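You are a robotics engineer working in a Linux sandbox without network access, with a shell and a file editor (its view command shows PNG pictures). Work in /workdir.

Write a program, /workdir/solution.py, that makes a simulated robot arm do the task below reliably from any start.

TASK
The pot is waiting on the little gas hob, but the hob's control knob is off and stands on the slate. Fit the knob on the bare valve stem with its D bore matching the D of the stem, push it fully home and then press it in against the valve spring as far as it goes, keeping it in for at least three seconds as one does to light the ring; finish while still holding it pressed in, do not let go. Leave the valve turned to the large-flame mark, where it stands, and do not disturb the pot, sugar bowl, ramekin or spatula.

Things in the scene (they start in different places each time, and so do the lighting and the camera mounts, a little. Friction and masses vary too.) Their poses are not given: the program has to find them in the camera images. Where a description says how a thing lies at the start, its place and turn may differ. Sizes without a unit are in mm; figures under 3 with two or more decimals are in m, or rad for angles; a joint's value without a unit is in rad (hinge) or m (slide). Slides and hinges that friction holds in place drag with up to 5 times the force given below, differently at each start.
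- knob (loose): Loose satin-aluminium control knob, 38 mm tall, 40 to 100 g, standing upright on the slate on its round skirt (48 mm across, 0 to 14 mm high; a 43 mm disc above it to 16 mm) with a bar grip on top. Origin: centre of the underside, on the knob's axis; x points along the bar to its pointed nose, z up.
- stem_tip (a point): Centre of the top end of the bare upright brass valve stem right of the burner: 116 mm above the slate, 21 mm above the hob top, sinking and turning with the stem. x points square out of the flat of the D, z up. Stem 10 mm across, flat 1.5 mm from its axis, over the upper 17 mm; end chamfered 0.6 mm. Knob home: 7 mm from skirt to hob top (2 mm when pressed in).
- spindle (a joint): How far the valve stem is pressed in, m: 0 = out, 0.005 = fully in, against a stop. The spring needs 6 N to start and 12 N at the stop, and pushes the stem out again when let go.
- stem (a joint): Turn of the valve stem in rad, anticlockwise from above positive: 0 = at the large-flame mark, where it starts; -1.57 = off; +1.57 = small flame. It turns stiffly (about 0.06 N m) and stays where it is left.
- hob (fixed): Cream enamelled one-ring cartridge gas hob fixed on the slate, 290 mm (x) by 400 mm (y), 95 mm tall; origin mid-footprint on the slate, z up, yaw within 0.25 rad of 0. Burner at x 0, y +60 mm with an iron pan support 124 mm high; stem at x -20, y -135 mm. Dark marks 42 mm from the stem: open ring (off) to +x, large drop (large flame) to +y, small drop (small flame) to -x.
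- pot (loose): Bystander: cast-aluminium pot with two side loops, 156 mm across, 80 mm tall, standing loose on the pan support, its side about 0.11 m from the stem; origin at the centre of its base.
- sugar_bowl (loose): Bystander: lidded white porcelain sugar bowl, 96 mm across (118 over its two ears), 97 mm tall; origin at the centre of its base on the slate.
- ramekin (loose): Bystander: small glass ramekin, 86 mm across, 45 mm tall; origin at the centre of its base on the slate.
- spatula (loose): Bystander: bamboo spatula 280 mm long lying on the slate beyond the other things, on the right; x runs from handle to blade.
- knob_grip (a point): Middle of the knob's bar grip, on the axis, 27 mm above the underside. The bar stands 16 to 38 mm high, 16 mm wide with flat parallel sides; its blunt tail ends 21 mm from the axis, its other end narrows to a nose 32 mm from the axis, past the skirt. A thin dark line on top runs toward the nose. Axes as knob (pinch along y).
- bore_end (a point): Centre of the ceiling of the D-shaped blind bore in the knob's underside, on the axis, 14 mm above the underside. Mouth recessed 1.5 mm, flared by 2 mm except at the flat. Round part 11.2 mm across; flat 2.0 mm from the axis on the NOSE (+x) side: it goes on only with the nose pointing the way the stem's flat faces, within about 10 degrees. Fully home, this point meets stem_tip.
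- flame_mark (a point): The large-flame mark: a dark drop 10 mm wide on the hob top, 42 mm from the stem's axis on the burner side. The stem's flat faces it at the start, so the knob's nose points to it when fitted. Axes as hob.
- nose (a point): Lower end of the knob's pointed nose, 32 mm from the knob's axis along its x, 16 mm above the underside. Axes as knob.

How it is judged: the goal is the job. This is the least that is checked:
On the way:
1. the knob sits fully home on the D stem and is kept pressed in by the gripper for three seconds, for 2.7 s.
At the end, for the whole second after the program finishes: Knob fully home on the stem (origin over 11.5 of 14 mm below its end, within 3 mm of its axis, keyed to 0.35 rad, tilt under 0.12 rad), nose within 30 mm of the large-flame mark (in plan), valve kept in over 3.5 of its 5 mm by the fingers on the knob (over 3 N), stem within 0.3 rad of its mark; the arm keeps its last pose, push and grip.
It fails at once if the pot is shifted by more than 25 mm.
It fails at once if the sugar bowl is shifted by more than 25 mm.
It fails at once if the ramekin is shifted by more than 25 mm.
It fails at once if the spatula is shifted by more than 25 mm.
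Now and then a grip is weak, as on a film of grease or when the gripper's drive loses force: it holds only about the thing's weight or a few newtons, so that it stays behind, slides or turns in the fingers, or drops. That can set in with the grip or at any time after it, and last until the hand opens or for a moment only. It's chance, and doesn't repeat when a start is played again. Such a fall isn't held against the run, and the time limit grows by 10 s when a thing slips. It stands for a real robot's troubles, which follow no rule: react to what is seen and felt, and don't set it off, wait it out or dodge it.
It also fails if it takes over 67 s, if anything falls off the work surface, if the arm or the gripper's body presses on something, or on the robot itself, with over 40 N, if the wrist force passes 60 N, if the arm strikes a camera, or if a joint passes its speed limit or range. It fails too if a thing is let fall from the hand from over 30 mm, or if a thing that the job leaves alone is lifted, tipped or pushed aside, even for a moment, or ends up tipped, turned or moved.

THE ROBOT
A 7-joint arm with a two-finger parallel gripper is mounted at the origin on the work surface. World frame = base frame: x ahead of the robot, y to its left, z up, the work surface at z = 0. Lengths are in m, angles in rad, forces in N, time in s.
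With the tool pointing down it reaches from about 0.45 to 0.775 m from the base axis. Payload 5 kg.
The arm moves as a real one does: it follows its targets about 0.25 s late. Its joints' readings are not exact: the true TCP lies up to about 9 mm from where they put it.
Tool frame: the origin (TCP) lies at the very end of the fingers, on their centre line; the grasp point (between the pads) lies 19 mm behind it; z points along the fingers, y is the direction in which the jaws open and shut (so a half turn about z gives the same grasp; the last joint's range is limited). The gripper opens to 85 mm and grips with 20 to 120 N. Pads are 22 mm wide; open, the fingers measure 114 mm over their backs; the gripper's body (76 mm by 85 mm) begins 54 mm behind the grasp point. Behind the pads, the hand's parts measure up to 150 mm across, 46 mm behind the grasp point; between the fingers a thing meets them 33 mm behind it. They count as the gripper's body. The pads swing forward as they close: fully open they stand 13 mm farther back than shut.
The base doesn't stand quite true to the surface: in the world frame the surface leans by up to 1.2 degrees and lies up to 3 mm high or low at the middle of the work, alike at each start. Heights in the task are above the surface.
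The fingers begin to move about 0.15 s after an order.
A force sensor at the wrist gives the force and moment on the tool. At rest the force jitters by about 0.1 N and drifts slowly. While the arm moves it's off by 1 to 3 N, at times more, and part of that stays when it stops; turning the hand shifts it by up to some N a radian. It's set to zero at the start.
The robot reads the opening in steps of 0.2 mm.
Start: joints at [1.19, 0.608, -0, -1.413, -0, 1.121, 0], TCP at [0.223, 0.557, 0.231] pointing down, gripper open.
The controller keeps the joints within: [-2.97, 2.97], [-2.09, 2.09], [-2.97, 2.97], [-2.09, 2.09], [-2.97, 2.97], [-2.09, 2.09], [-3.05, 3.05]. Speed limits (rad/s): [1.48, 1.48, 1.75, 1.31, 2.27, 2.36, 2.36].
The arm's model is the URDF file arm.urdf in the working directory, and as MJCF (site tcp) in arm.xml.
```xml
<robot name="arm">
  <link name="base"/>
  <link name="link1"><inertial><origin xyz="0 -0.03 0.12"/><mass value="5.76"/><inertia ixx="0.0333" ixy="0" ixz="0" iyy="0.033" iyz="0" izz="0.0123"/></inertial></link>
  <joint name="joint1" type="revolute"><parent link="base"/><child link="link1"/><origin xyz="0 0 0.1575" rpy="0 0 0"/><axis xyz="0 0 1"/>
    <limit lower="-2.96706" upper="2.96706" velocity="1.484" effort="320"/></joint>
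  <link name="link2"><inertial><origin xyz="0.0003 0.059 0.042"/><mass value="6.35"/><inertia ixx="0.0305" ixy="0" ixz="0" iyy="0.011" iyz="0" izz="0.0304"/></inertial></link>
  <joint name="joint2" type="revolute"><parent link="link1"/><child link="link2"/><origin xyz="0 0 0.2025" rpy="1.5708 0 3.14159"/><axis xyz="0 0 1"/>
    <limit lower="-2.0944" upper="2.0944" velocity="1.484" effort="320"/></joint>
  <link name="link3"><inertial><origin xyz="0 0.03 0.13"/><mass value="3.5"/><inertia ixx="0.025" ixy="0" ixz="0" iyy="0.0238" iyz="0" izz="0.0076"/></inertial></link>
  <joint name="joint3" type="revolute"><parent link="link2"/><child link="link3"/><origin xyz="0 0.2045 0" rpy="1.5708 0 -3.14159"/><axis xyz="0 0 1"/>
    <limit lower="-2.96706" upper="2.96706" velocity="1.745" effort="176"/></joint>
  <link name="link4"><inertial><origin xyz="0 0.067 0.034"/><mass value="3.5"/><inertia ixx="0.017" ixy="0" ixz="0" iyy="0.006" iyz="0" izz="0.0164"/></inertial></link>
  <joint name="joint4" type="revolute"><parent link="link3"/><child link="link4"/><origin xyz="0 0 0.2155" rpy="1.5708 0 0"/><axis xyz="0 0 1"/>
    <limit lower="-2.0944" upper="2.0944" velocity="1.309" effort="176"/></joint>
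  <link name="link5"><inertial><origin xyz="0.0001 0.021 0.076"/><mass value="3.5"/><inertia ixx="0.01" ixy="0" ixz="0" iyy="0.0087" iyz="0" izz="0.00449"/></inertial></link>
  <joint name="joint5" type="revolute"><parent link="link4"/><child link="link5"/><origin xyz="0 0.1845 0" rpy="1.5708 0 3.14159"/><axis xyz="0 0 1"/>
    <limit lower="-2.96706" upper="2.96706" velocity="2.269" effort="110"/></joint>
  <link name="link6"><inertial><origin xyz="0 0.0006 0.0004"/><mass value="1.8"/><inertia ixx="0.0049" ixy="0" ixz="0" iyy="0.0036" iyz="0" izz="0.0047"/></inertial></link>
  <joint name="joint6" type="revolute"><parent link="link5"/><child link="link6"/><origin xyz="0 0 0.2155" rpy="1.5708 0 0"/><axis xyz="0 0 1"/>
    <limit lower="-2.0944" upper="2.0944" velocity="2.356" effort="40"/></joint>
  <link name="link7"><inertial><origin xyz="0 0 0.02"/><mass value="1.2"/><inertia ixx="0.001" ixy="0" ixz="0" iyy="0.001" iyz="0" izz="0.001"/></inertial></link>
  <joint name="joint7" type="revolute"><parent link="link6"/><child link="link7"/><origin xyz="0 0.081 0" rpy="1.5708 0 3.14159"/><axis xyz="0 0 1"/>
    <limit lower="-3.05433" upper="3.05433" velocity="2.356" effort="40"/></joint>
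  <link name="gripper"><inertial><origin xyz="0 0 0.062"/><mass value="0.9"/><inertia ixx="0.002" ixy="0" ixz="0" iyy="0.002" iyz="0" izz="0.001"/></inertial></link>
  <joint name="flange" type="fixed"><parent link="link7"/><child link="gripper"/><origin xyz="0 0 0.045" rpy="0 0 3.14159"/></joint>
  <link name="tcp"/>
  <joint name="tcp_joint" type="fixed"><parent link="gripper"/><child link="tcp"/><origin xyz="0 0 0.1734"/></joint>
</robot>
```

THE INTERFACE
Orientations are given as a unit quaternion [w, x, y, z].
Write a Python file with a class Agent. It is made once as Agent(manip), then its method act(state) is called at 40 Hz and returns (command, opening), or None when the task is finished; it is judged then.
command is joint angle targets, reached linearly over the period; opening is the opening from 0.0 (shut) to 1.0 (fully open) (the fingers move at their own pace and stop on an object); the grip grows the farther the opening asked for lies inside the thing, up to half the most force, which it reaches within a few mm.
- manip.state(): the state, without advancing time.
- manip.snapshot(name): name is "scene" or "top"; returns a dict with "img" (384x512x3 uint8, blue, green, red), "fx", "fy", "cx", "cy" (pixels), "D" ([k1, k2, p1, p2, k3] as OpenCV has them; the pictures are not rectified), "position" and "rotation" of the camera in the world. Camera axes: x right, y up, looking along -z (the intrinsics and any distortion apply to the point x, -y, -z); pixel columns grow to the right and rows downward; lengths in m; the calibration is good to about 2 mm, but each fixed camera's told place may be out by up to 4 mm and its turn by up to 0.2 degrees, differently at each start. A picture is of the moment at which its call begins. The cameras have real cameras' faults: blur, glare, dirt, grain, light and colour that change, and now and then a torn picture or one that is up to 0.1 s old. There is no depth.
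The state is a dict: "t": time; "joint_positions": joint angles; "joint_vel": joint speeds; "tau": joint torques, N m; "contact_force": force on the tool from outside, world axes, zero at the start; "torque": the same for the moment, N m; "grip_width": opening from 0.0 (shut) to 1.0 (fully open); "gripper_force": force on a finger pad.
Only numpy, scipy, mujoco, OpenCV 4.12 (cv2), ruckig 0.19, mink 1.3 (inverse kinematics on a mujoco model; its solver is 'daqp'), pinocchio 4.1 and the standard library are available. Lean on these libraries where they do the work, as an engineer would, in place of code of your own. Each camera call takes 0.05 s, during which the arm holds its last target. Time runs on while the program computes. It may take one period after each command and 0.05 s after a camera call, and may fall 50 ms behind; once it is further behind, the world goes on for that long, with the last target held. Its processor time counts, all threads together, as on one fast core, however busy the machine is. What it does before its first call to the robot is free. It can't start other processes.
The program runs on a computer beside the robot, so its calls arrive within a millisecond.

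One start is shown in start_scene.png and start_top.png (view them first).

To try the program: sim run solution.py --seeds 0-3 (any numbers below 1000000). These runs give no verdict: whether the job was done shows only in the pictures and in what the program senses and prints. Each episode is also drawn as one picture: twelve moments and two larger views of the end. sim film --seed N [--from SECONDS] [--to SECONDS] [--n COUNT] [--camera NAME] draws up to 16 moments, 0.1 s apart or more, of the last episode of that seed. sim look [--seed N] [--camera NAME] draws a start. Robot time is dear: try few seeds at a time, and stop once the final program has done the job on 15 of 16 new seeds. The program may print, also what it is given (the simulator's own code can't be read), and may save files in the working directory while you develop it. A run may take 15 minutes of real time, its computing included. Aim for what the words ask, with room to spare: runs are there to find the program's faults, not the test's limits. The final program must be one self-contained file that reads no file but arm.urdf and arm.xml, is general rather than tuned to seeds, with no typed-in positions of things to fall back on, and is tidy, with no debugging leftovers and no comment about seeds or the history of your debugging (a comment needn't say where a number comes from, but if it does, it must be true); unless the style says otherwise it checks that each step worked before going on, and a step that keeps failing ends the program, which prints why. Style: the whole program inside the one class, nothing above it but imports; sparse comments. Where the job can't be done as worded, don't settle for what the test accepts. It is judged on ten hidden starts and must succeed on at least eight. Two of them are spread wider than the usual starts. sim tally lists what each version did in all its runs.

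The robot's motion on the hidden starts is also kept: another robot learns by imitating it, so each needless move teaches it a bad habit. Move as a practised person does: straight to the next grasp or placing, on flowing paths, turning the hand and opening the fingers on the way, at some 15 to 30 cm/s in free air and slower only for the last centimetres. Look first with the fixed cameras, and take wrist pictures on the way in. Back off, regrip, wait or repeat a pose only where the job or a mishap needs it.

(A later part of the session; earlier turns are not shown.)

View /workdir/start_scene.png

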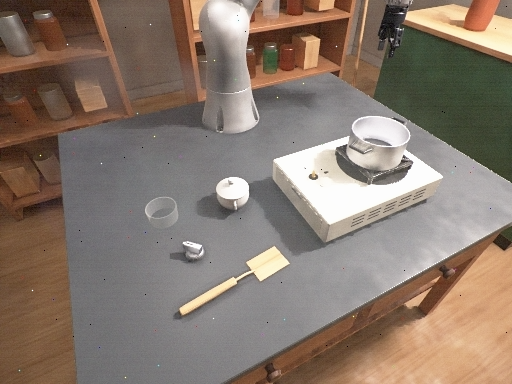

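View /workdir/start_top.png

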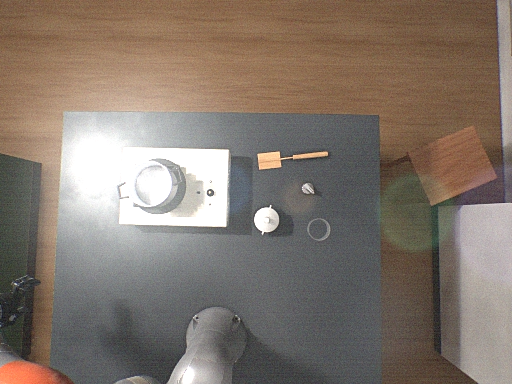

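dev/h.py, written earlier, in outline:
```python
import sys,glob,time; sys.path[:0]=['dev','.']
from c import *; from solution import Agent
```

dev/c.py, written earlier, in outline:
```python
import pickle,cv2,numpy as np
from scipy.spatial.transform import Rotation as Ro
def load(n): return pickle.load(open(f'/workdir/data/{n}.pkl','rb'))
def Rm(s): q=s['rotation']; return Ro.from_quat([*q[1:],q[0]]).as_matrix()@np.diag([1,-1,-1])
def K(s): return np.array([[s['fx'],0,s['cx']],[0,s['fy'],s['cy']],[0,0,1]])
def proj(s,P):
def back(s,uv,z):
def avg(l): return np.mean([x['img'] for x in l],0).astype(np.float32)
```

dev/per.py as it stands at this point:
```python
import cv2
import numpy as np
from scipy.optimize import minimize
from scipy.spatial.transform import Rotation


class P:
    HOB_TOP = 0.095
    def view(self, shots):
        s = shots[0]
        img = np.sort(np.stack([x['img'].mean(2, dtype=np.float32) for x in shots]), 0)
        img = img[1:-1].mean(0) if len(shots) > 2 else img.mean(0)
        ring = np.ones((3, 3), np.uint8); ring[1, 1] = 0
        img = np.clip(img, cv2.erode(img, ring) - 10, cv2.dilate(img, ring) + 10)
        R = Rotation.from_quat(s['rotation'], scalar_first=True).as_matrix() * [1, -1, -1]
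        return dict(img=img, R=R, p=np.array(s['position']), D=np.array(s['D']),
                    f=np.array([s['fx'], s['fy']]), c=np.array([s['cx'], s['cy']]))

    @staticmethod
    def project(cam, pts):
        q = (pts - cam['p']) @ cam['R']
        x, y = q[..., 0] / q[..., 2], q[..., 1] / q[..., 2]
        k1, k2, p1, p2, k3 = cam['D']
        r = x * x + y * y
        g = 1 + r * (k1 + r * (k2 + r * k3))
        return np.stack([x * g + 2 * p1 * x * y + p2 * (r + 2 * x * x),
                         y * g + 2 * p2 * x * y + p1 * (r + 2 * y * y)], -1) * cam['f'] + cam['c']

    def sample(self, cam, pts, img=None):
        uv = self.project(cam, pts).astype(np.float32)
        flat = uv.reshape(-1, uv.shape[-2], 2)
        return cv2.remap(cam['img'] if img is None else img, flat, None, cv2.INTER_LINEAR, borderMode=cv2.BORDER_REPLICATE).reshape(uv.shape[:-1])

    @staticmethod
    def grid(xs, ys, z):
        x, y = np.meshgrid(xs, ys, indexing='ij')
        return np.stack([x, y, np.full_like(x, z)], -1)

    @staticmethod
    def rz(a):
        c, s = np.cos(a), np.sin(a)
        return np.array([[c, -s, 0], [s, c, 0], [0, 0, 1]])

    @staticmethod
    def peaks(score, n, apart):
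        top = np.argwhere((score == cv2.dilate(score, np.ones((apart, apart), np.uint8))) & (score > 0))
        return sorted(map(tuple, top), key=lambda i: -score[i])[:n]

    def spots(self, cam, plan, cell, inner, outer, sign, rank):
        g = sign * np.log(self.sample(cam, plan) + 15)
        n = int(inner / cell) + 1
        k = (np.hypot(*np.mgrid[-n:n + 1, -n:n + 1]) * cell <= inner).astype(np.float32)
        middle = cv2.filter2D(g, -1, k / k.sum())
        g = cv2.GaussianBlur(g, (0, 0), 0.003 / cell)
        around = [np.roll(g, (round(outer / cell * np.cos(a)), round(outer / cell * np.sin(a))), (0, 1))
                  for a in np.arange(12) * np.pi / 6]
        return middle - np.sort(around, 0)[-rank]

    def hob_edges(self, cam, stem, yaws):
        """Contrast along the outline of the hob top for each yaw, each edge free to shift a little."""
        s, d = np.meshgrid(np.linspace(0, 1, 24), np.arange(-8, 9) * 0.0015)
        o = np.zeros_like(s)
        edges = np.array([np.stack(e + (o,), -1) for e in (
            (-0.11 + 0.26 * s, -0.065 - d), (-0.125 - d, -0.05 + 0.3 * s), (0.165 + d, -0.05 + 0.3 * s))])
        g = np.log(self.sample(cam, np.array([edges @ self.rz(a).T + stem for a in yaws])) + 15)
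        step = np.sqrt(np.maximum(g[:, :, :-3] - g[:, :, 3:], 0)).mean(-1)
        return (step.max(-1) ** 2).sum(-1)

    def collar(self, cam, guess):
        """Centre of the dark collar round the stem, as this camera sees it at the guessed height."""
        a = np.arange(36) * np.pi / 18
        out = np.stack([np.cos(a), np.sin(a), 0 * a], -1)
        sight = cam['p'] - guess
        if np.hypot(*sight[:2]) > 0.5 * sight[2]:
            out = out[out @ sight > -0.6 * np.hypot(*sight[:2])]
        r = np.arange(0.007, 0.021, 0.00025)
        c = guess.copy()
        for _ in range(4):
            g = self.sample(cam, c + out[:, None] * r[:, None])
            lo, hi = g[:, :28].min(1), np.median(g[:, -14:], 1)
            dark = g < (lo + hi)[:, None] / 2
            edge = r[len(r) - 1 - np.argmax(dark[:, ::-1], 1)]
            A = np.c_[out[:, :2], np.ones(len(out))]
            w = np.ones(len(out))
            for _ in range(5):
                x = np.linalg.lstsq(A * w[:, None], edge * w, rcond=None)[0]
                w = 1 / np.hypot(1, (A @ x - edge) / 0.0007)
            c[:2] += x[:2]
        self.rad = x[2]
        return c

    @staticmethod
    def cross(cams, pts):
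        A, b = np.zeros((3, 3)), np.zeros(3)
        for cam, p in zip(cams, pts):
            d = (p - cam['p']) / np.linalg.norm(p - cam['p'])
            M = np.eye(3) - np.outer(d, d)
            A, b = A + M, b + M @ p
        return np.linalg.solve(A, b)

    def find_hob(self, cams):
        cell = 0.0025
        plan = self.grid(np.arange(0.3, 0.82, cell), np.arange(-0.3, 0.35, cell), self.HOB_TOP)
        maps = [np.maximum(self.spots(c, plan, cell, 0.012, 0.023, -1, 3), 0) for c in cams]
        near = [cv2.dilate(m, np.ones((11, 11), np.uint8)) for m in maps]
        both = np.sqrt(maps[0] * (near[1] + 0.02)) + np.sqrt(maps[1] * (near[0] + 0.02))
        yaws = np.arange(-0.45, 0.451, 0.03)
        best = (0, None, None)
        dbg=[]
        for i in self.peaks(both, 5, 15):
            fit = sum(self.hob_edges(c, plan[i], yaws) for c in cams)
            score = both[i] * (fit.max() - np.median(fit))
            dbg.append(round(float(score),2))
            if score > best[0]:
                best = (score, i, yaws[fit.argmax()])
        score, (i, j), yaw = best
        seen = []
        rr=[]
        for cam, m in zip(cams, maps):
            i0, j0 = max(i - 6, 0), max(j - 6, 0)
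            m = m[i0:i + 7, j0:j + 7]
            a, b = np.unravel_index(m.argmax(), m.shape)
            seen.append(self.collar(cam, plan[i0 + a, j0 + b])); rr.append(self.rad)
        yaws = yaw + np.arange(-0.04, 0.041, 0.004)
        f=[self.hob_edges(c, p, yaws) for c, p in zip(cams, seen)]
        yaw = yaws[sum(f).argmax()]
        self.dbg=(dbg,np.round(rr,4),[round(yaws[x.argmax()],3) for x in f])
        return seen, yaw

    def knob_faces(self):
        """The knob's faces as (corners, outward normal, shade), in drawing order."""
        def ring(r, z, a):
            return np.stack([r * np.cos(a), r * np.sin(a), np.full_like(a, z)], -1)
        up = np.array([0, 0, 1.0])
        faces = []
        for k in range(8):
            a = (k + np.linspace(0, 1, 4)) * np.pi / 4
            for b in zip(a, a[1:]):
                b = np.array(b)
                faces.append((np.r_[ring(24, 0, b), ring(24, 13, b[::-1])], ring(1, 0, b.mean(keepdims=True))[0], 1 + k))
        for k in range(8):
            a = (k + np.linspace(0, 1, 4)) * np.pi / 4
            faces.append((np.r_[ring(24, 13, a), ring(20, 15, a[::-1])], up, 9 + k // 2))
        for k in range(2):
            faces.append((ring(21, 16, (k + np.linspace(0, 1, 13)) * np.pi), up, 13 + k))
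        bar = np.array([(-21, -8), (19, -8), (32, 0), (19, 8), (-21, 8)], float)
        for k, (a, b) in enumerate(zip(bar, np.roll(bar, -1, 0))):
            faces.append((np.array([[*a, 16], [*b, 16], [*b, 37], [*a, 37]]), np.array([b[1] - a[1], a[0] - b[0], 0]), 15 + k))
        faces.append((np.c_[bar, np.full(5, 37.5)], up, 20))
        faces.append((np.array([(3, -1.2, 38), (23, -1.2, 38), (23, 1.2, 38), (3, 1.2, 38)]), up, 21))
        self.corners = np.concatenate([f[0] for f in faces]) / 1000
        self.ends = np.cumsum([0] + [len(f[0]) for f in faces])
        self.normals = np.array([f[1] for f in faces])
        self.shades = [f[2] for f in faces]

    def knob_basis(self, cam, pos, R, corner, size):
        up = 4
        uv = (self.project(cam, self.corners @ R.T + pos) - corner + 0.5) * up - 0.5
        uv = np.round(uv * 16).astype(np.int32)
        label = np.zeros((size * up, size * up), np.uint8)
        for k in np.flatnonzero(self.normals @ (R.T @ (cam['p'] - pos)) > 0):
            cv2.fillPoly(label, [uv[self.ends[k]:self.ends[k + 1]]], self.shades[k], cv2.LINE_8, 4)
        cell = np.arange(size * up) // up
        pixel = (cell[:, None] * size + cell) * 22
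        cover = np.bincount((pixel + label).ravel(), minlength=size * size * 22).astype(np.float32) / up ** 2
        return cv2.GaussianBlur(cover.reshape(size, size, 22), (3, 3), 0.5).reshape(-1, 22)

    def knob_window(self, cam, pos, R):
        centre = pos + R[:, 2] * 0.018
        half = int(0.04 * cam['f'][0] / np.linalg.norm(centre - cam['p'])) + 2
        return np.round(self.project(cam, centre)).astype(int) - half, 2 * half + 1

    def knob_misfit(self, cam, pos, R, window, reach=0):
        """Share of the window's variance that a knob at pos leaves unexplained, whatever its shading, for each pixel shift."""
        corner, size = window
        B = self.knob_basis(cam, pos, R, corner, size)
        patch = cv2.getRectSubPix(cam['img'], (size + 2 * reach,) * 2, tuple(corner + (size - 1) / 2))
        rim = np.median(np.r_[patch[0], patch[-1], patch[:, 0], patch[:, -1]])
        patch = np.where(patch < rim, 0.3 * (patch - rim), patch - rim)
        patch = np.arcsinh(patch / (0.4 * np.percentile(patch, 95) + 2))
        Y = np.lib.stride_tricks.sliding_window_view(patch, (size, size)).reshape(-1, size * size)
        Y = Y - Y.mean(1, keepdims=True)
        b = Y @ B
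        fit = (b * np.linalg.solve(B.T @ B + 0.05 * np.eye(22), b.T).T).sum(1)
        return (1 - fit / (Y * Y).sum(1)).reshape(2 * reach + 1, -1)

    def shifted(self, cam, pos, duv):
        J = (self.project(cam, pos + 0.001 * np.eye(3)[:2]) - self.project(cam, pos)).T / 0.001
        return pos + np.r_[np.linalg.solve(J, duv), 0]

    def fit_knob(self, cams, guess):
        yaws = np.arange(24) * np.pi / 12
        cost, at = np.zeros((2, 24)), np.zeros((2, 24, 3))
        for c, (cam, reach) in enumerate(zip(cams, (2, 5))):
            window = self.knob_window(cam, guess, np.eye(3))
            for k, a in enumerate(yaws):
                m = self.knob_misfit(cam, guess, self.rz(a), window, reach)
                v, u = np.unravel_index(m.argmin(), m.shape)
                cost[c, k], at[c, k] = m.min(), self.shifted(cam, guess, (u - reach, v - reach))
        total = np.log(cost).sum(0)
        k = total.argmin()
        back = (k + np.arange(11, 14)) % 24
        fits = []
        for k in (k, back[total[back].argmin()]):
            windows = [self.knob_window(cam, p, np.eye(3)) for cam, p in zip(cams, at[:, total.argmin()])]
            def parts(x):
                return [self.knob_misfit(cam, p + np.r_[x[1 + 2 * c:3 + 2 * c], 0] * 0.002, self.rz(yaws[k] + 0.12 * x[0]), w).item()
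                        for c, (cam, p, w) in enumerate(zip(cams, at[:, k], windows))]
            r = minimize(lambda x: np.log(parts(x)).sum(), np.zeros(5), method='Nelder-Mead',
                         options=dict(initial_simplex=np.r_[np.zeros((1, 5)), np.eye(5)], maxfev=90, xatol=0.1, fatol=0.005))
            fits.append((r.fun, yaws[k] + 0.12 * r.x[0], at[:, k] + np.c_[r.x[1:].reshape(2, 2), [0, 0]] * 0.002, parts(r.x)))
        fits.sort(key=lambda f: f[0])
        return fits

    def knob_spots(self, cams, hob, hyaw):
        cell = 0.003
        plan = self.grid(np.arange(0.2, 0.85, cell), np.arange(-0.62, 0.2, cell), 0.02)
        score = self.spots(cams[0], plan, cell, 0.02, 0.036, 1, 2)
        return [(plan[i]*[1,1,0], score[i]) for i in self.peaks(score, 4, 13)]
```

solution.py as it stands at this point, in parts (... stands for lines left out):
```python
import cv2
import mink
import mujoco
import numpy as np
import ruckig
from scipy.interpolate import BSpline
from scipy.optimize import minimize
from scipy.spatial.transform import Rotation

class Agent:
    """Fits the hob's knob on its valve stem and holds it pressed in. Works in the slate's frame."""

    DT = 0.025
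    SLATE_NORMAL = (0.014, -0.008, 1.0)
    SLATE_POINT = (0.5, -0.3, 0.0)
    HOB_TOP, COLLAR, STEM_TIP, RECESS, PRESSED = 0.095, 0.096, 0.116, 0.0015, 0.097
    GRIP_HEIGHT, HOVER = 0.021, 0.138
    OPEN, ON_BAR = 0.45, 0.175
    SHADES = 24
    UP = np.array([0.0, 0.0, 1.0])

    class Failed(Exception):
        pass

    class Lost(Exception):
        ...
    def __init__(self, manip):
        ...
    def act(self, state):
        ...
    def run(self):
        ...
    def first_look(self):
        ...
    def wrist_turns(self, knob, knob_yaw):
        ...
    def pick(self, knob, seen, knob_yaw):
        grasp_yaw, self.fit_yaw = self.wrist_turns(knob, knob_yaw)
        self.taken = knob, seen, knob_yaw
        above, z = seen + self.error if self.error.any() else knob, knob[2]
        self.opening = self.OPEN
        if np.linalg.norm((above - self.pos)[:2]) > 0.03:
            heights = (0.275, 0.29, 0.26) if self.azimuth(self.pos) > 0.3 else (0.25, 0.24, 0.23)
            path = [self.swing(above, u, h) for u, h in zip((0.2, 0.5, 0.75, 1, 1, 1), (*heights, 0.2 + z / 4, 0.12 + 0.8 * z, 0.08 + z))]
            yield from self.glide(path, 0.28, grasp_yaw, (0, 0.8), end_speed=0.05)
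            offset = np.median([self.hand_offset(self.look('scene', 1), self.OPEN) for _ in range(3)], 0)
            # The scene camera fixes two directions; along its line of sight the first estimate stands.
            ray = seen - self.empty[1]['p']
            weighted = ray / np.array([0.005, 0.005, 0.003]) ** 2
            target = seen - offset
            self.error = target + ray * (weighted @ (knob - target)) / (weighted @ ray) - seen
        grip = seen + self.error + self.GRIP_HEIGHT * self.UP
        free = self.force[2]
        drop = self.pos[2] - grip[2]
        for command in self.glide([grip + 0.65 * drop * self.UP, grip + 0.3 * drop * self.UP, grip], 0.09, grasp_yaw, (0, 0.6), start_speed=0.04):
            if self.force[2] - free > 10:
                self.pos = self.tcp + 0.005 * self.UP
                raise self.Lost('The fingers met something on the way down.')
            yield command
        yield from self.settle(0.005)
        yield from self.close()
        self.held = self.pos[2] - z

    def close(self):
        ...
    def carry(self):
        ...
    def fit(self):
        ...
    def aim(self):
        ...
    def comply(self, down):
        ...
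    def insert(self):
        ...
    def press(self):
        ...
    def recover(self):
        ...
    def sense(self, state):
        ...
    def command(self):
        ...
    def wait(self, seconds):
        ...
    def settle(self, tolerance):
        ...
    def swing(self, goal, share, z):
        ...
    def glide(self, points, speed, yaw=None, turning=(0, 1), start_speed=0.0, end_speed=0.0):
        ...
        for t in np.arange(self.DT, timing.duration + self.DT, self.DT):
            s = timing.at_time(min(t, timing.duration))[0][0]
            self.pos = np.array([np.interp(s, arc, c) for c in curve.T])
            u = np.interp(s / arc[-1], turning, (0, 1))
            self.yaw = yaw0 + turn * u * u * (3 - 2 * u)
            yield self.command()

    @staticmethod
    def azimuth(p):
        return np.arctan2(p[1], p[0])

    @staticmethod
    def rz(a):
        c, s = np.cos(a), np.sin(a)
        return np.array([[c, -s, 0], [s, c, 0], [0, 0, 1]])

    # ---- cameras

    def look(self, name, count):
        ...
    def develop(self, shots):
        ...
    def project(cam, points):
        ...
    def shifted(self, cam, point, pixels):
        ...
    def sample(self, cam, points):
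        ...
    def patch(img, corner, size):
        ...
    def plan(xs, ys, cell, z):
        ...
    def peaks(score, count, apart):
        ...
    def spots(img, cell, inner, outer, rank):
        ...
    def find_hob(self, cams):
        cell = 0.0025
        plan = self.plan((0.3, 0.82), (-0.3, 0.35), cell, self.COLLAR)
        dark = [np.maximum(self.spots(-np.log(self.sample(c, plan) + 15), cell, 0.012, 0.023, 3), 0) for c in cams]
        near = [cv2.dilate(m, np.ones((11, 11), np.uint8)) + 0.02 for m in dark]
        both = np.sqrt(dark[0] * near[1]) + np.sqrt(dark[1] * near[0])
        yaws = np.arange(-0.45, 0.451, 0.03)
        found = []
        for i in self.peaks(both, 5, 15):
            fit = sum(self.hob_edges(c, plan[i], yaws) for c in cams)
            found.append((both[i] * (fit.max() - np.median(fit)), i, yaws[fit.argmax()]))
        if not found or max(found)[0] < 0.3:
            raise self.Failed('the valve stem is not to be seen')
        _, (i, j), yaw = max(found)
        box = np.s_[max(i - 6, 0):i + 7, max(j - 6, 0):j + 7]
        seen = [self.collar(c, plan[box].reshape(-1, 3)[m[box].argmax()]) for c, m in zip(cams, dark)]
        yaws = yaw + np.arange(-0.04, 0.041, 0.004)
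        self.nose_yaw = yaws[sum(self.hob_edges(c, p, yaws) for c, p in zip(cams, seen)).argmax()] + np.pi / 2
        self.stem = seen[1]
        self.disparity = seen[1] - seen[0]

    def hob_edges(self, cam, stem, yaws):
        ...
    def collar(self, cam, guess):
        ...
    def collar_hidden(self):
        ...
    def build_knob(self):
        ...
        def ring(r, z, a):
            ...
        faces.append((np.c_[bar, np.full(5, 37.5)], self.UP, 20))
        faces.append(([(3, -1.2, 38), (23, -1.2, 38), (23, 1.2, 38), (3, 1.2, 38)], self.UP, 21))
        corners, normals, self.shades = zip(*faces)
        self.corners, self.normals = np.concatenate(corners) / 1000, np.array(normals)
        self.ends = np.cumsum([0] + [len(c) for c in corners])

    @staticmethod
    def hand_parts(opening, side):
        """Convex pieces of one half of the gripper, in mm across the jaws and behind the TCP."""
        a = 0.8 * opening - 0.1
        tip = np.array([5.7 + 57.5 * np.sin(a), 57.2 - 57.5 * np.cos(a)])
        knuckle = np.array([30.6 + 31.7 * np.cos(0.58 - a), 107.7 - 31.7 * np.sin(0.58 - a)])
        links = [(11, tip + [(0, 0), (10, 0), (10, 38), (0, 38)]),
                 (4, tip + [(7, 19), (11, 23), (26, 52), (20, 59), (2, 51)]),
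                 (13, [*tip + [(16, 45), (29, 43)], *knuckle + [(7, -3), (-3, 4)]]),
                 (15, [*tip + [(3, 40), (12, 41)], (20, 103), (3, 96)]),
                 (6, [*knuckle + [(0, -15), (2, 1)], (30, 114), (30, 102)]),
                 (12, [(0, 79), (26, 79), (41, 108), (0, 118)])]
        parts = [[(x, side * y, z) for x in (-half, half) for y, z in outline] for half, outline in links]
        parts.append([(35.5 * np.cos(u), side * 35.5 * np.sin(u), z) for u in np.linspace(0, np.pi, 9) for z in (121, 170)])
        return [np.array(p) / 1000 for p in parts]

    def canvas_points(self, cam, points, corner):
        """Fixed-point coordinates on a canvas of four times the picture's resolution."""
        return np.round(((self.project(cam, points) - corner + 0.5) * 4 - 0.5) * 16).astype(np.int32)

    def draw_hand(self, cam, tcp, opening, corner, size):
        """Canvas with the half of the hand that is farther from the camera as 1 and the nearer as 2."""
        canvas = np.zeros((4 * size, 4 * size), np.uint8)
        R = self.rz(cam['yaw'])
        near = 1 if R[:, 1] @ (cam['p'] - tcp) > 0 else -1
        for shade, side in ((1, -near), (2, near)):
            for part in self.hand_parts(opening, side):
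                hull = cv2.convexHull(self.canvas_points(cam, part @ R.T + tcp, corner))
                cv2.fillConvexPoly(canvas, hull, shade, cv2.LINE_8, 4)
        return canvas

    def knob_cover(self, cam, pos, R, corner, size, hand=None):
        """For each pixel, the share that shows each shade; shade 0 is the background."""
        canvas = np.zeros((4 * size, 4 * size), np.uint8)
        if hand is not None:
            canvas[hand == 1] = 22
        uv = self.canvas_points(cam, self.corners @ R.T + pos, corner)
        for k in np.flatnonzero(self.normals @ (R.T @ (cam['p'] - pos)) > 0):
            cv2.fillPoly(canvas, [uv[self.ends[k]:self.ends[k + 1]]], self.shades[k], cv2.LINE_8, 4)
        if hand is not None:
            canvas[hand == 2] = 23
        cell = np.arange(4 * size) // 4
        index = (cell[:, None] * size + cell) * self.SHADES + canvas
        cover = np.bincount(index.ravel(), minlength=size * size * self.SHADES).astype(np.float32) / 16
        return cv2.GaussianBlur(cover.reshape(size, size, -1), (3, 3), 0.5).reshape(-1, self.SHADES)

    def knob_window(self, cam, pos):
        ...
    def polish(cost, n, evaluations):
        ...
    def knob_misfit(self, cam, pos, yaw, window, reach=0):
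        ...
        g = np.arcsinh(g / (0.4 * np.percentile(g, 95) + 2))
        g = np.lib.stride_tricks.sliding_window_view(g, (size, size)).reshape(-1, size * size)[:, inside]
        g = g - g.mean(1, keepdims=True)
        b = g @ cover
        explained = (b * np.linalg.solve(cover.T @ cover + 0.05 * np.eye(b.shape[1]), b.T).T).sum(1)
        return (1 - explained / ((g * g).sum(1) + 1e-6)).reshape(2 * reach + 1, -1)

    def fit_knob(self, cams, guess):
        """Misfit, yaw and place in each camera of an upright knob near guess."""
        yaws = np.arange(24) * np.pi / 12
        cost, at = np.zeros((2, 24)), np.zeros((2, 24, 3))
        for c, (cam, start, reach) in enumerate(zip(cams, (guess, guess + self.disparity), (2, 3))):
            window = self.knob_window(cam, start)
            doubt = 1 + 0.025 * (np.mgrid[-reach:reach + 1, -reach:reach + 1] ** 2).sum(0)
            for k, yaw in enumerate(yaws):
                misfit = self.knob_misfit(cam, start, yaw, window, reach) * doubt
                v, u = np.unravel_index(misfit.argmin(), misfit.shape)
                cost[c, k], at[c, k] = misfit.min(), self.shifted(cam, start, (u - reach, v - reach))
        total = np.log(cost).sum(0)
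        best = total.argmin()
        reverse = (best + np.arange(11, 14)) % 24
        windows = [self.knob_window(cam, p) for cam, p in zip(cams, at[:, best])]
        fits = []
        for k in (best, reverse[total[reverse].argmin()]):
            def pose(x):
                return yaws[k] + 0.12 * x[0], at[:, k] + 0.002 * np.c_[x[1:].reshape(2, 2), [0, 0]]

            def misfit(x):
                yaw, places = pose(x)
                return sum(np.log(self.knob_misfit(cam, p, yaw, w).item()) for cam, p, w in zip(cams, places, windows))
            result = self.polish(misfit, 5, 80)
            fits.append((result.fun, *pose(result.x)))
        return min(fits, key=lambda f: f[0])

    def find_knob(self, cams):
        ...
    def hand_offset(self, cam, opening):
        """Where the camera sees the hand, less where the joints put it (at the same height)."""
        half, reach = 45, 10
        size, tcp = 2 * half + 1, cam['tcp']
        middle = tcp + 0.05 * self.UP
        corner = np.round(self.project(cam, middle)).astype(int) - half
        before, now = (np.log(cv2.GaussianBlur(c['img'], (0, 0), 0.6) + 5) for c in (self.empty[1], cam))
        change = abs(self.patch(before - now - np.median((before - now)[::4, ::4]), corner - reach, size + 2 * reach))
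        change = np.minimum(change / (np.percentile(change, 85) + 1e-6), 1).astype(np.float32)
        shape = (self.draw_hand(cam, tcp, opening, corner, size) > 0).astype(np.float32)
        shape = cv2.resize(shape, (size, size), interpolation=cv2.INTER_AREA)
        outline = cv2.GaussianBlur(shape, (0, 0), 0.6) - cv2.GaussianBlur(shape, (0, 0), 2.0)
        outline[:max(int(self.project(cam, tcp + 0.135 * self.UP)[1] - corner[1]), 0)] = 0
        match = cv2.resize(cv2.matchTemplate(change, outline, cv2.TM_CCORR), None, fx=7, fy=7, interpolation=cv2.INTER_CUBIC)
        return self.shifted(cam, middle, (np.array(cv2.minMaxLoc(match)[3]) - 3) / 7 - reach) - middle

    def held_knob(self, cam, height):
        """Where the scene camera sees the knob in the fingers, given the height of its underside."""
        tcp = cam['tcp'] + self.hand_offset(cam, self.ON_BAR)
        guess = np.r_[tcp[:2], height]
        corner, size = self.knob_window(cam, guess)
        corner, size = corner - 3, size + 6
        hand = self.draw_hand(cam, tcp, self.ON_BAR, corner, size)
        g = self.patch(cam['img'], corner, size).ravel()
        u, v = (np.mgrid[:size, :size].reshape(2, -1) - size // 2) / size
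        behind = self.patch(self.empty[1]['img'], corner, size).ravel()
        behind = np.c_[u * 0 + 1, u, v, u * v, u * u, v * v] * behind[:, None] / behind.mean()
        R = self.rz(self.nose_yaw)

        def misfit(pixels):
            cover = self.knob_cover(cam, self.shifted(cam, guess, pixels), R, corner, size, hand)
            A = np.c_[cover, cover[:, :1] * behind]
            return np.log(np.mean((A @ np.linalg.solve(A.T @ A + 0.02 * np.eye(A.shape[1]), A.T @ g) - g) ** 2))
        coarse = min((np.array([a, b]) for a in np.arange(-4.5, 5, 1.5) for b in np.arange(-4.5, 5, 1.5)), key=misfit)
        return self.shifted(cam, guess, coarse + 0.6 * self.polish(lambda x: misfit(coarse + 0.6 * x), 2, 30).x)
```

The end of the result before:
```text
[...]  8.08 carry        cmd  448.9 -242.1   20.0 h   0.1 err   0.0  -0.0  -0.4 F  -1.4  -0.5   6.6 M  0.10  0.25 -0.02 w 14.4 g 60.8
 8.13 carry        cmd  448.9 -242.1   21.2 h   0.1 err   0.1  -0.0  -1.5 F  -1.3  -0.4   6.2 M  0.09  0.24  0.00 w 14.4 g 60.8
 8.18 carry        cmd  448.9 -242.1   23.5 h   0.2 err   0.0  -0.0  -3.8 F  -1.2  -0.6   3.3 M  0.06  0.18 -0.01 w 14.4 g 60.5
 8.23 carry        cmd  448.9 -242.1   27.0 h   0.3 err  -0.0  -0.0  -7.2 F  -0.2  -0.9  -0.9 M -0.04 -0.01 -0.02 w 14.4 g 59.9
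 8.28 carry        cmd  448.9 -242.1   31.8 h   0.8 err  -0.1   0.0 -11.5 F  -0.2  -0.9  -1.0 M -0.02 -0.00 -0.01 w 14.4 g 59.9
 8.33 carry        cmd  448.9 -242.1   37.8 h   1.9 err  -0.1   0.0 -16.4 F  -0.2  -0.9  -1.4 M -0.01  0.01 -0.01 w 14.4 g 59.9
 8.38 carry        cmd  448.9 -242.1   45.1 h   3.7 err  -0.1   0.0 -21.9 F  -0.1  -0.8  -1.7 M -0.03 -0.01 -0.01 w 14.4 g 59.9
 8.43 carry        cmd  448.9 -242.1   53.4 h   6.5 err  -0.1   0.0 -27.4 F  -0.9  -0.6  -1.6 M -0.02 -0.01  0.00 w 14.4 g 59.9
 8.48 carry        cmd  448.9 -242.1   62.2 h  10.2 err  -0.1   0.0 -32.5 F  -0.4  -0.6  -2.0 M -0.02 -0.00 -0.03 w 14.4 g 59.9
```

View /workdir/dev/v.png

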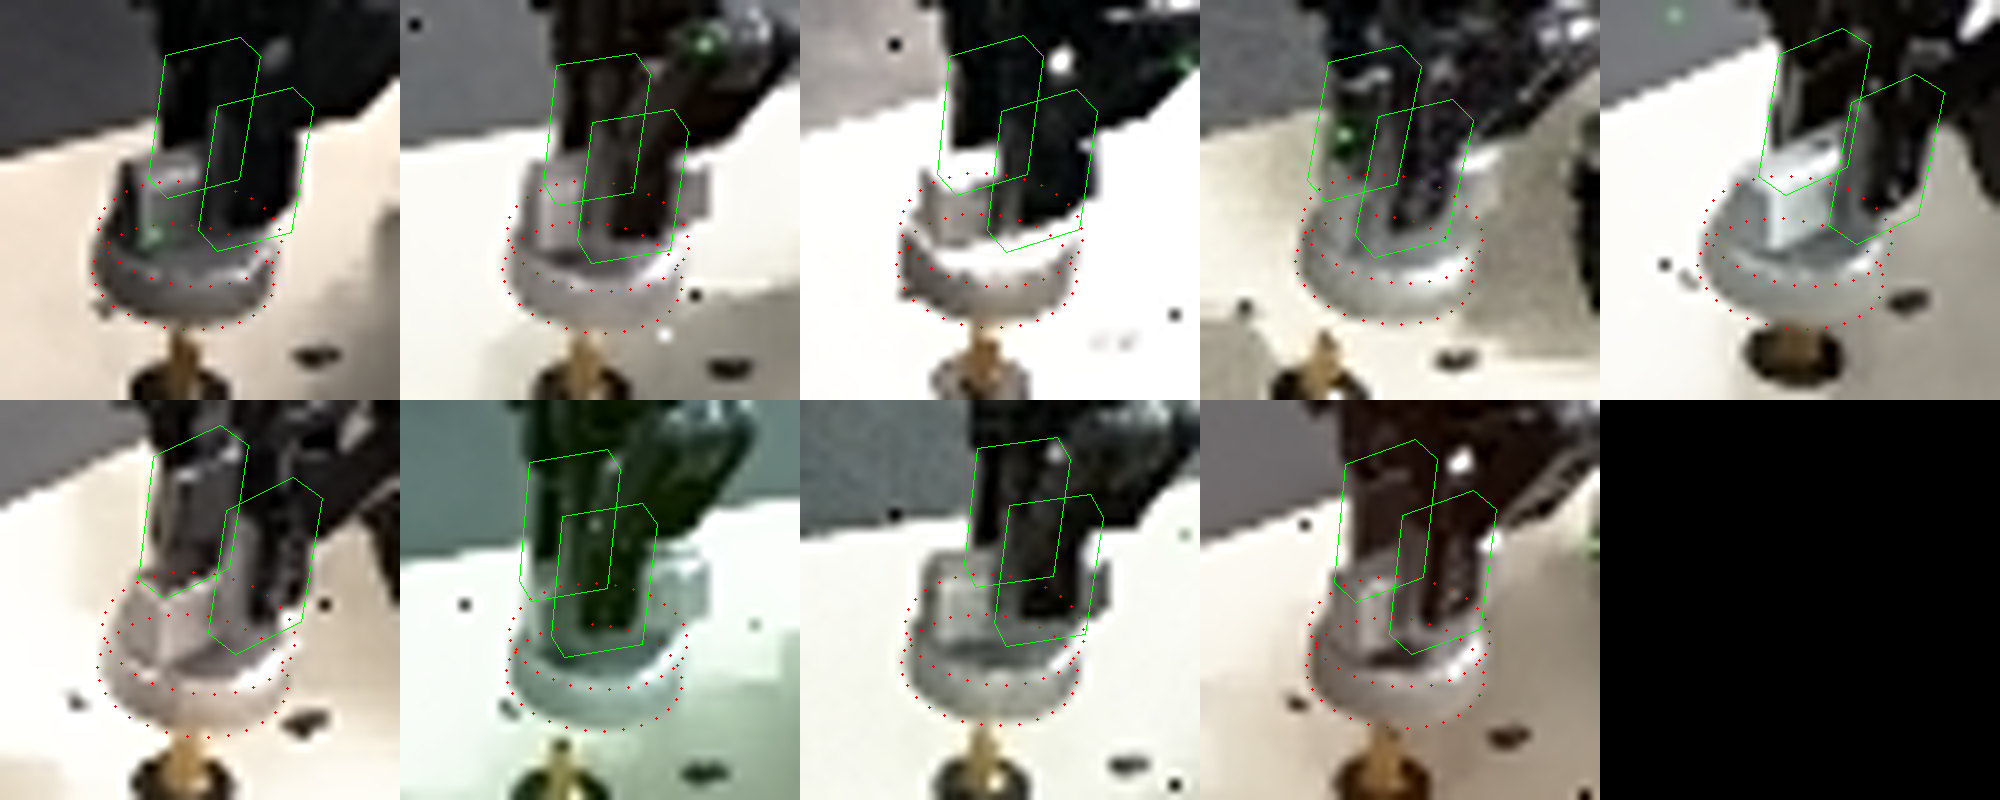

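```bash
cd /workdir; sed -i 's|return \[np.array(p) / 1000 for p in parts\]|return [(np.array(p) + (0, 0, 5)) / 1000 for p in parts]|' solution.py
cat > dev/h2.py <<'E'
from h import *
C=list(cases())
def run(sig,rob,lam,dil,show=False):
  E=[]
  for f,p,cam,truth,pre in C:
    tcp=cam['tcp']+p.hand_offset(cam,p.ON_BAR); guess=np.r_[tcp[:2],truth[2]]
    corner,size=p.knob_window(cam,guess); corner,size=corner-3,size+6
    hand=p.draw_hand(cam,tcp,p.ON_BAR,corner,size)
    w=1-cv2.resize(cv2.dilate((hand==2).astype(np.uint8),np.ones((dil,dil),np.uint8)).astype(np.float32),(size,size),interpolation=cv2.INTER_AREA)
    w*=1-cv2.resize(cv2.dilate((hand==1).astype(np.uint8),np.ones((dil,dil),np.uint8)).astype(np.float32),(size,size),interpolation=cv2.INTER_AREA)
    w=(w>.9).astype(np.float32)
    g=p.patch(cam['img'],corner,size); b=p.patch(p.empty[1]['img'],corner,size)
    b=b*np.median(cam['img'][::4,::4]/(p.empty[1]['img'][::4,::4]+1)); sc=np.percentile(b,75); g=g/sc; b=b/sc
    ws=cv2.GaussianBlur(w,(0,0),sig)+1e-6
    def hp(a):
        a=a.reshape(size,size,-1); m=cv2.GaussianBlur(a*w[...,None],(0,0),sig).reshape(a.shape)/ws[...,None]
        return (a-m)[w>0]
    R=p.rz(p.nose_yaw)
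    def mis(px,ret=False):
        cover=p.knob_cover(cam,p.shifted(cam,guess,px),R,corner,size)
        M=hp(np.c_[cover[:,1:22],g.ravel()-cover[:,0]*b.ravel()-.75*(1-cover[:,0])].astype(np.float32)); A,y=M[:,:-1],M[:,-1]
        x=np.linalg.solve(A.T@A+lam*np.eye(21),A.T@y); r=A@x-y
        if ret: return x+.75
        return np.log(np.mean(np.sqrt(r*r+rob**2)))
    G=[np.array([a,b_]) for a in np.arange(-4.5,4.6,1.5) for b_ in np.arange(-4.5,4.6,1.5)]
    co=min(G,key=mis); px=co+.6*p.polish(lambda x:mis(co+.6*x),2,30).x
    E.append((p.shifted(cam,guess,px)-truth)[:2]*1e3)
    if show: print(np.round(mis(p.project(cam,truth)-p.project(cam,guess),True)*100).astype(int))
  E=np.array(E); print(sig,rob,lam,dil,'mean',E.mean(0),'sd',E.std(0),'norms',np.linalg.norm(E-np.median(E,0),axis=1))
run(2,.02,.3,5,True)
for sig in(1.2,2,3.5):
  for rob in(.01,.05):
    for lam in(.05,.5,2): run(sig,rob,lam,5)
E
cd /workdir; OMP_NUM_THREADS=1 PYTHONPATH=dev python dev/h2.py
```

```text
Traceback (most recent call last):
  File "/workdir/dev/h2.py", line 1, in <module>
    from h import *
  File "/workdir/dev/h.py", line 2, in <module>
    from c import *; from solution import Agent
    ^^^^^^^^^^^^^^^
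  File "/workdir/dev/c.py", line 1, in <module>
    import pickle,cv2,numpy as np
ModuleNotFoundError: No module named 'cv2'
```

```bash
cd /workdir; OMP_NUM_THREADS=1 python dev/h2.py
```

```text
[75 75 75 46 48 56 55 84 75 56 71 85 74 66 63 76 75 75 40 62 75]
[75 75 75 91 64 70 67 76 75 74 85 95 75 65 78 61 75 75 58 64 75]
[ 75  75  75  61  55  68  71  93  75  76  74  73  73 105  82  87  75  75  77  97  75]
[75 75 75 57 61 68 68 60 75 62 82 96 75 56 69 82 75 75 64 94 75]
[75 75 75 63 64 71 72 75 75 67 84 91 74 69 80 75 75 75 50 85 75]
[75 75 75 79 63 71 64 75 75 85 89 96 74 56 75 75 75 75 66 83 75]
[ 75  75  75  84  61  67  69  66  75  79  82 103  75  51  50  67  75  75  73  83  52]
[75 75 75 98 65 68 67 57 75 76 78 95 75 55 70 60 75 75 57 66 75]
[75 75 75 58 60 71 71 75 75 64 87 99 75 62 88 78 75 75 66 87 75]
2 0.02 0.3 5 mean [-1.1  1.3] sd [0.7 0.7] norms [0.  1.3 1.3 1.1 1.  1.3 1.4 0.2 1.2]
1.2 0.01 0.05 5 mean [-1.   1.4] sd [0.7 0.7] norms [0.1 1.3 1.3 1.4 0.9 1.  1.6 0.8 0.5]
1.2 0.01 0.5 5 mean [-1.4  1. ] sd [0.5 0.9] norms [0.  0.7 1.5 2.1 1.  0.5 1.  1.  0.4]
1.2 0.01 2 5 mean [-0.4  0.9] sd [1.9 1. ] norms [0.2 0.8 2.3 0.4 1.9 0.6 0.8 1.1 5.4]
1.2 0.05 0.05 5 mean [-1.1  1.3] sd [1.1 0.8] norms [0.1 2.4 1.5 1.3 1.7 0.7 1.2 1.2 0.1]
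1.2 0.05 0.5 5 mean [-1.2  1.3] sd [0.9 0.7] norms [0.  1.3 1.4 1.2 1.7 0.9 0.9 1.  0.5]
1.2 0.05 2 5 mean [-1.1  1.2] sd [0.7 0.6] norms [0.7 0.3 1.7 1.  1.2 0.3 0.5 1.1 0.2]
2 0.01 0.05 5 mean [-0.7  1. ] sd [1.9 1. ] norms [1.2 0.2 1.9 1.  2.  0.1 0.6 1.4 5.7]
2 0.01 0.5 5 mean [-1.3  1. ] sd [0.7 1. ] norms [0.1 0.8 1.4 2.  1.8 0.6 0.8 0.4 1.7]
2 0.01 2 5 mean [-1.2  1. ] sd [0.4 0.8] norms [0.8 0.2 1.2 1.6 1.1 0.3 0.2 1.2 0.6]
2 0.05 0.05 5 mean [-1.4  1.2] sd [0.7 0.7] norms [0.1 0.9 1.2 1.5 1.4 0.6 1.2 0.8 0.4]
2 0.05 0.5 5 mean [-1.5  1. ] sd [0.5 0.9] norms [0.1 0.7 1.3 2.  1.6 0.5 0.8 0.6 0.4]
2 0.05 2 5 mean [-1.2  1.2] sd [0.7 0.7] norms [1.1 0.3 1.3 1.2 1.7 0.5 0.5 1.  0.6]
3.5 0.01 0.05 5 mean [-1.2  1.4] sd [0.9 0.7] norms [0.  0.7 1.3 0.9 1.6 0.6 1.1 0.9 2.2]
3.5 0.01 0.5 5 mean [-1.3  1. ] sd [0.9 0.9] norms [0.4 0.5 1.1 1.7 2.  0.1 0.7 1.2 2.2]
3.5 0.01 2 5 mean [-1.4  1.1] sd [0.8 0.9] norms [1.1 0.3 1.3 2.1 1.8 0.5 0.9 0.9 1.2]
3.5 0.05 0.05 5 mean [-1.2  1.3] sd [0.9 0.7] norms [0.6 0.2 1.5 0.8 1.8 0.5 0.9 1.  2.1]
3.5 0.05 0.5 5 mean [-1.3  1.2] sd [0.9 1. ] norms [1.  0.2 1.5 1.7 2.  0.2 0.7 1.3 2.2]
3.5 0.05 2 5 mean [-1.4  1.2] sd [0.5 0.8] norms [0.1 0.3 0.4 1.9 1.8 0.5 0.5 0.8 0.6]
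```

```bash
cd /workdir; python - <<'E'
s=open('solution.py').read()
s=s.replace("HOB_TOP, COLLAR, STEM_TIP, RECESS, PRESSED = 0.095, 0.096, 0.116, 0.0015, 0.097","HOB_TOP, STEM_TIP, RECESS, PRESSED = 0.095, 0.116, 0.0015, 0.097").replace("self.COLLAR","self.HOB_TOP")
s=s.replace("SHADES = 24","SHADES = 22").replace("[0.005, 0.005, 0.003]","[0.006, 0.006, 0.0012]").replace("GRIP_HEIGHT, HOVER = 0.021","GRIP_HEIGHT, HOVER = 0.02")
a=s.index("    def held_knob")
s=s[:a]+'''    def held_knob(self, cam, height):
        """Where the scene camera sees the held knob, given its underside's height, and how much better it fits reversed."""
        tcp = cam['tcp'] + self.hand_offset(cam, self.ON_BAR)
        guess = np.r_[tcp[:2], height]
        corner, size = self.knob_window(cam, guess)
        corner, size = corner - 3, size + 6
        hand = cv2.dilate(self.draw_hand(cam, tcp, self.ON_BAR, corner, size), np.ones((5, 5), np.uint8))
        free = (cv2.resize(hand, (size, size), interpolation=cv2.INTER_AREA) < 0.1).astype(np.float32)[..., None]
        weight = cv2.GaussianBlur(free, (0, 0), 2)[..., None] + 1e-6
        now, behind = (self.patch(img, corner, size).ravel() for img in (cam['img'], self.empty_like(cam, 1)))
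        now, behind = (g / np.percentile(behind, 75) for g in (now, behind))

        def misfit(pixels, yaw=self.nose_yaw):
            cover = self.knob_cover(cam, self.shifted(cam, guess, pixels), self.rz(yaw), corner, size)
            rest = now - cover[:, 0] * behind - 0.75 * (1 - cover[:, 0])
            layers = np.c_[cover[:, 1:], rest].astype(np.float32).reshape(size, size, -1)
            # Only fine detail is compared, so that the hand's shadows count for little.
            detail = (layers - cv2.GaussianBlur(layers * free, (0, 0), 2) / weight)[free[..., 0] > 0]
            A, b = detail[:, :-1], detail[:, -1]
            left = A @ np.linalg.solve(A.T @ A + np.eye(A.shape[1]), A.T @ b) - b
            return np.log(np.hypot(left, 0.02).mean()) + 0.002 * pixels @ pixels
        coarse = min((np.array([u, v]) for u in np.arange(-4.5, 5, 1.5) for v in np.arange(-3, 6.1, 1.5)), key=misfit)
        best = self.polish(lambda x: misfit(coarse + 0.6 * x), 2, 30)
        pixels = coarse + 0.6 * best.x
        return self.shifted(cam, guess, pixels), best.fun - misfit(pixels, self.nose_yaw + np.pi)
'''
s=s.replace('''    @staticmethod
    def project(''','''    def empty_like(self, cam, index):
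        """The first picture from this camera, brought to the present exposure."""
        first = self.empty[index]['img']
        return first * np.median((cam['img'][::4, ::4] + 1) / (first[::4, ::4] + 1))

    @staticmethod
    def project(''')
s=s.replace('''        before, now = (np.log(cv2.GaussianBlur(c['img'], (0, 0), 0.6) + 5) for c in (self.empty[1], cam))
        change = abs(self.patch(before - now - np.median((before - now)[::4, ::4]), corner - reach, size + 2 * reach))
''','''        before, now = (cv2.GaussianBlur(self.patch(img, corner - reach, size + 2 * reach), (0, 0), 0.6) + 5
                       for img in (self.empty_like(cam, 1), cam['img']))
        change = abs(np.log(now / before))
''')
a=s.index("    def draw_hand"); b=s.index("        cell = np.arange(4 * size) // 4")
s=s[:a]+'''    def draw_hand(self, cam, tcp, opening, corner, size):
        canvas = np.zeros((4 * size, 4 * size), np.uint8)
        for part in self.hand_parts(opening):
            hull = cv2.convexHull(self.canvas_points(cam, part @ self.rz(cam['yaw']).T + tcp, corner))
            cv2.fillConvexPoly(canvas, hull, 1, cv2.LINE_8, 4)
        return canvas.astype(np.float32)

    def knob_cover(self, cam, pos, R, corner, size):
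        """For each pixel, the share that shows each shade of the knob; shade 0 is the background."""
        canvas = np.zeros((4 * size, 4 * size), np.uint8)
        uv = self.canvas_points(cam, self.corners @ R.T + pos, corner)
        for k in np.flatnonzero(self.normals @ (R.T @ (cam['p'] - pos)) > 0):
            cv2.fillPoly(canvas, [uv[self.ends[k]:self.ends[k + 1]]], self.shades[k], cv2.LINE_8, 4)
'''+s[b:]
s=s.replace('''    def hand_parts(opening, side):
        """Convex pieces of one half of the gripper, in mm across the jaws and behind the TCP."""''','''    def hand_parts(opening):
        """Convex pieces of the dark part of the gripper; outlines are in mm, across the jaws and up the fingers."""''')
s=s.replace('''for y, z in outline] for half, outline in links]
        parts.append([(35.5 * np.cos(u), side * 35.5 * np.sin(u), z) for u in np.linspace(0, np.pi, 9) for z in (121, 170)])''','''for y, z in outline] for half, outline in links for side in (-1, 1)]
        parts.append([(35.5 * np.cos(u), 35.5 * np.sin(u), z) for u in np.arange(16) * np.pi / 8 for z in (121, 170)])''')
s=s.replace("(0, 0, 5)) / 1000","(0, 0, 6)) / 1000")
s=s.replace('''        shape = (self.draw_hand(cam, tcp, opening, corner, size) > 0).astype(np.float32)
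        shape = cv2.resize(shape, (size''','''        shape = cv2.resize(self.draw_hand(cam, tcp, opening, corner, size), (size''')
s=s.replace('''    def fit_knob(self, cams, guess):
        """Misfit, yaw and place in each camera of an upright knob near guess."""
''','''    def without_big_things(self, cam, pos):
        """The picture with bright things wider than the knob painted over in the background's grey near pos."""
        corner, size = self.knob_window(cam, pos)
        level = np.percentile(self.patch(cam['img'], corner - 4, size + 8), 40)
        disc = cv2.getStructuringElement(cv2.MORPH_ELLIPSE, (size * 3 // 4 | 1,) * 2)
        big = cv2.morphologyEx((cam['img'] > 1.35 * level + 5).astype(np.uint8), cv2.MORPH_OPEN, disc)
        return dict(cam, img=np.where(cv2.dilate(big, np.ones((5, 5), np.uint8)), np.float32(level), cam['img']))

    def fit_knob(self, cams, guess):
        """Misfit, yaw and place in each camera of an upright knob near guess."""
        cams = cams[0], self.without_big_things(cams[1], guess + self.disparity)
''')
open('solution.py','w').write(s)
E
cat > dev/h3.py <<'E'
from h import *
for f,p,cam,truth,pre in cases():
    o=p.hand_offset(cam,p.ON_BAR); d=cam['tcp']+o-truth; d[2]=0
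    ray=truth-cam['p']; ray=ray/-ray[2]; ray[2]=0; bar=p.rz(p.nose_yaw)[:,0]
    x=np.linalg.solve(np.c_[ray[:2],bar[:2]],d[:2]); t=time.process_time()
    k,rev=p.held_knob(cam,truth[2]); t=time.process_time()-t
    p.nose_yaw+=np.pi; k2,rev2=p.held_knob(cam,truth[2]);
    print(f,'dz,along',x*1e3,'fit err',(k-truth)*1e3,'rev %.3f %.3f t %.2f'%(rev,rev2,t))
E
cat > dev/t6.py <<'E'
import sys,time; sys.path[:0]=['dev','.']
from c import *; from solution import Agent
np.set_printoptions(precision=4,suppress=True,linewidth=200)
p=Agent(None); Z=[]
for n in range(24):
    d=load(n); cams=[p.develop(d[c][:4]) for c in('top','scene')]; p.empty=cams
    p.find_hob(cams); F=[]; o=Agent.fit_knob
    def fk(*a):
        r=o(p,*a); F.append(r); return (max(r[0],-2.99)+r[0]*1e-4,*r[1:])
    p.fit_knob=fk
    k,s,y=p.find_knob(cams); G=back(d['top'][0],KT[n],.02)
    top=(k-.35*s)/.65
    print(n,[round(float(f[0]),2) for f in F],round(y,2),int(np.linalg.norm((k-G)[:2])*1e3),((s-top-p.disparity)*1e3).round(1))
E
export OMP_NUM_THREADS=1; python dev/h3.py; python dev/t6.py
```

```text
data/r_5362_614.pkl dz,along [-0.5  8. ] fit err [ 0.5 -0.1  0. ] rev -0.128 0.095 t 0.04
data/r_5428_258.pkl dz,along [-2.  2.] fit err [0.1 0.3 0. ] rev -0.113 0.031 t 0.04
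data/r_5431_18.pkl dz,along [0. 4.] fit err [-0.6  1.1  0. ] rev -0.066 0.048 t 0.04
data/r_5520_489.pkl dz,along [-2.4 -6.4] fit err [-0.3 -1.6  0. ] rev -0.024 0.022 t 0.04
data/r_5653_597.pkl dz,along [-0.3 13.2] fit err [-1.6  1.4  0. ] rev 0.003 -0.012 t 0.04
data/r_5864_-46.pkl dz,along [-2.4  6.2] fit err [-0.5 -0.1  0. ] rev -0.025 0.007 t 0.04
data/old/r_5078_37.pkl dz,along [-1.6 -5.7] fit err [ 0.4 -0.8  0. ] rev -0.097 0.090 t 0.04
data/old/r_5193_39.pkl dz,along [1.4 7.8] fit err [-0.3  1.4  0. ] rev -0.097 0.068 t 0.04
data/old/r_5306_-123.pkl dz,along [-4.2  1.7] fit err [-0.1  0.4  0. ] rev -0.032 0.005 t 0.04
0 [-5.46, -2.23, -1.71, -1.32] 5.98 6 [ 3.7 -3.7  0. ]
1 [-4.41, -2.62, -1.66, -1.86] 1.81 5 [ 1.6 -2.1  0. ]
2 [-4.27, -3.15, -2.05, -1.69] 2.94 3 [ 3.  -1.7  0. ]
3 [-4.4, -2.57, -1.86, -1.45] 1.59 3 [2.8 1.6 0. ]
4 [-4.12, -2.06, -1.83, -1.44] 3.93 6 [ 2.5 -2.9  0. ]
5 [-4.62, -3.06, -2.01, -1.72] 0.86 2 [ 3.  -2.4  0. ]
6 [-4.3, -2.01, -1.8, -1.54] 4.7 5 [ 3.6 -4.7  0. ]
7 [-4.41, -1.74, -2.54, -1.62] 5.67 4 [ 2.4 -2.7  0. ]
8 [-3.81, -1.75, -1.88, -2.14] 1.0 3 [ 4.3 -2.   0. ]
9 [-4.76, -2.79, -1.88, -1.75] 5.54 5 [ 3.6 -1.   0. ]
10 [-3.97, -2.52, -1.68, -1.57] 4.51 6 [ 1.6 -3.2  0. ]
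11 [-5.0, -2.71, -3.68, -2.58] 1.62 6 [ 4.4 -2.   0. ]
12 [-4.66, -3.33, -2.14, -1.74] 4.29 4 [ 1.2 -0.4  0. ]
13 [-3.18, -2.56, -1.72, -1.46] 3.34 2 [ 3.  -3.8  0. ]
14 [-4.2, -2.82, -1.99, -2.13] 2.81 3 [-0.8 -2.9  0. ]
15 [-3.63, -3.1, -1.66, -1.96] 0.4 3 [2.7 0.1 0. ]
16 [-3.41, -2.94, -1.99, -1.46] 3.35 8 [3.8 0.4 0. ]
17 [-4.8, -2.31, -1.99, -1.57] 4.97 5 [ 3.2 -2.7  0. ]
18 [-3.66, -2.67, -0.77, -1.52] 0.52 3 [ 0.7 -2.8  0. ]
19 [-4.9, -2.99, -2.18, -1.91] 1.31 4 [ 1.9 -3.2  0. ]
20 [-3.97, -2.22, -1.93, -1.41] 0.04 4 [ 3.9 -4.4  0. ]
21 [-4.71, -2.43, -1.92, -1.73] 0.04 4 [ 0.7 -1.2  0. ]
22 [-5.19, -2.31, -2.02, -1.38] -0.05 2 [3.1 0.8 0. ]
23 [-4.18, -2.75, -1.97, -1.07] 4.56 6 [ 0.9 -1.8  0. ]
```

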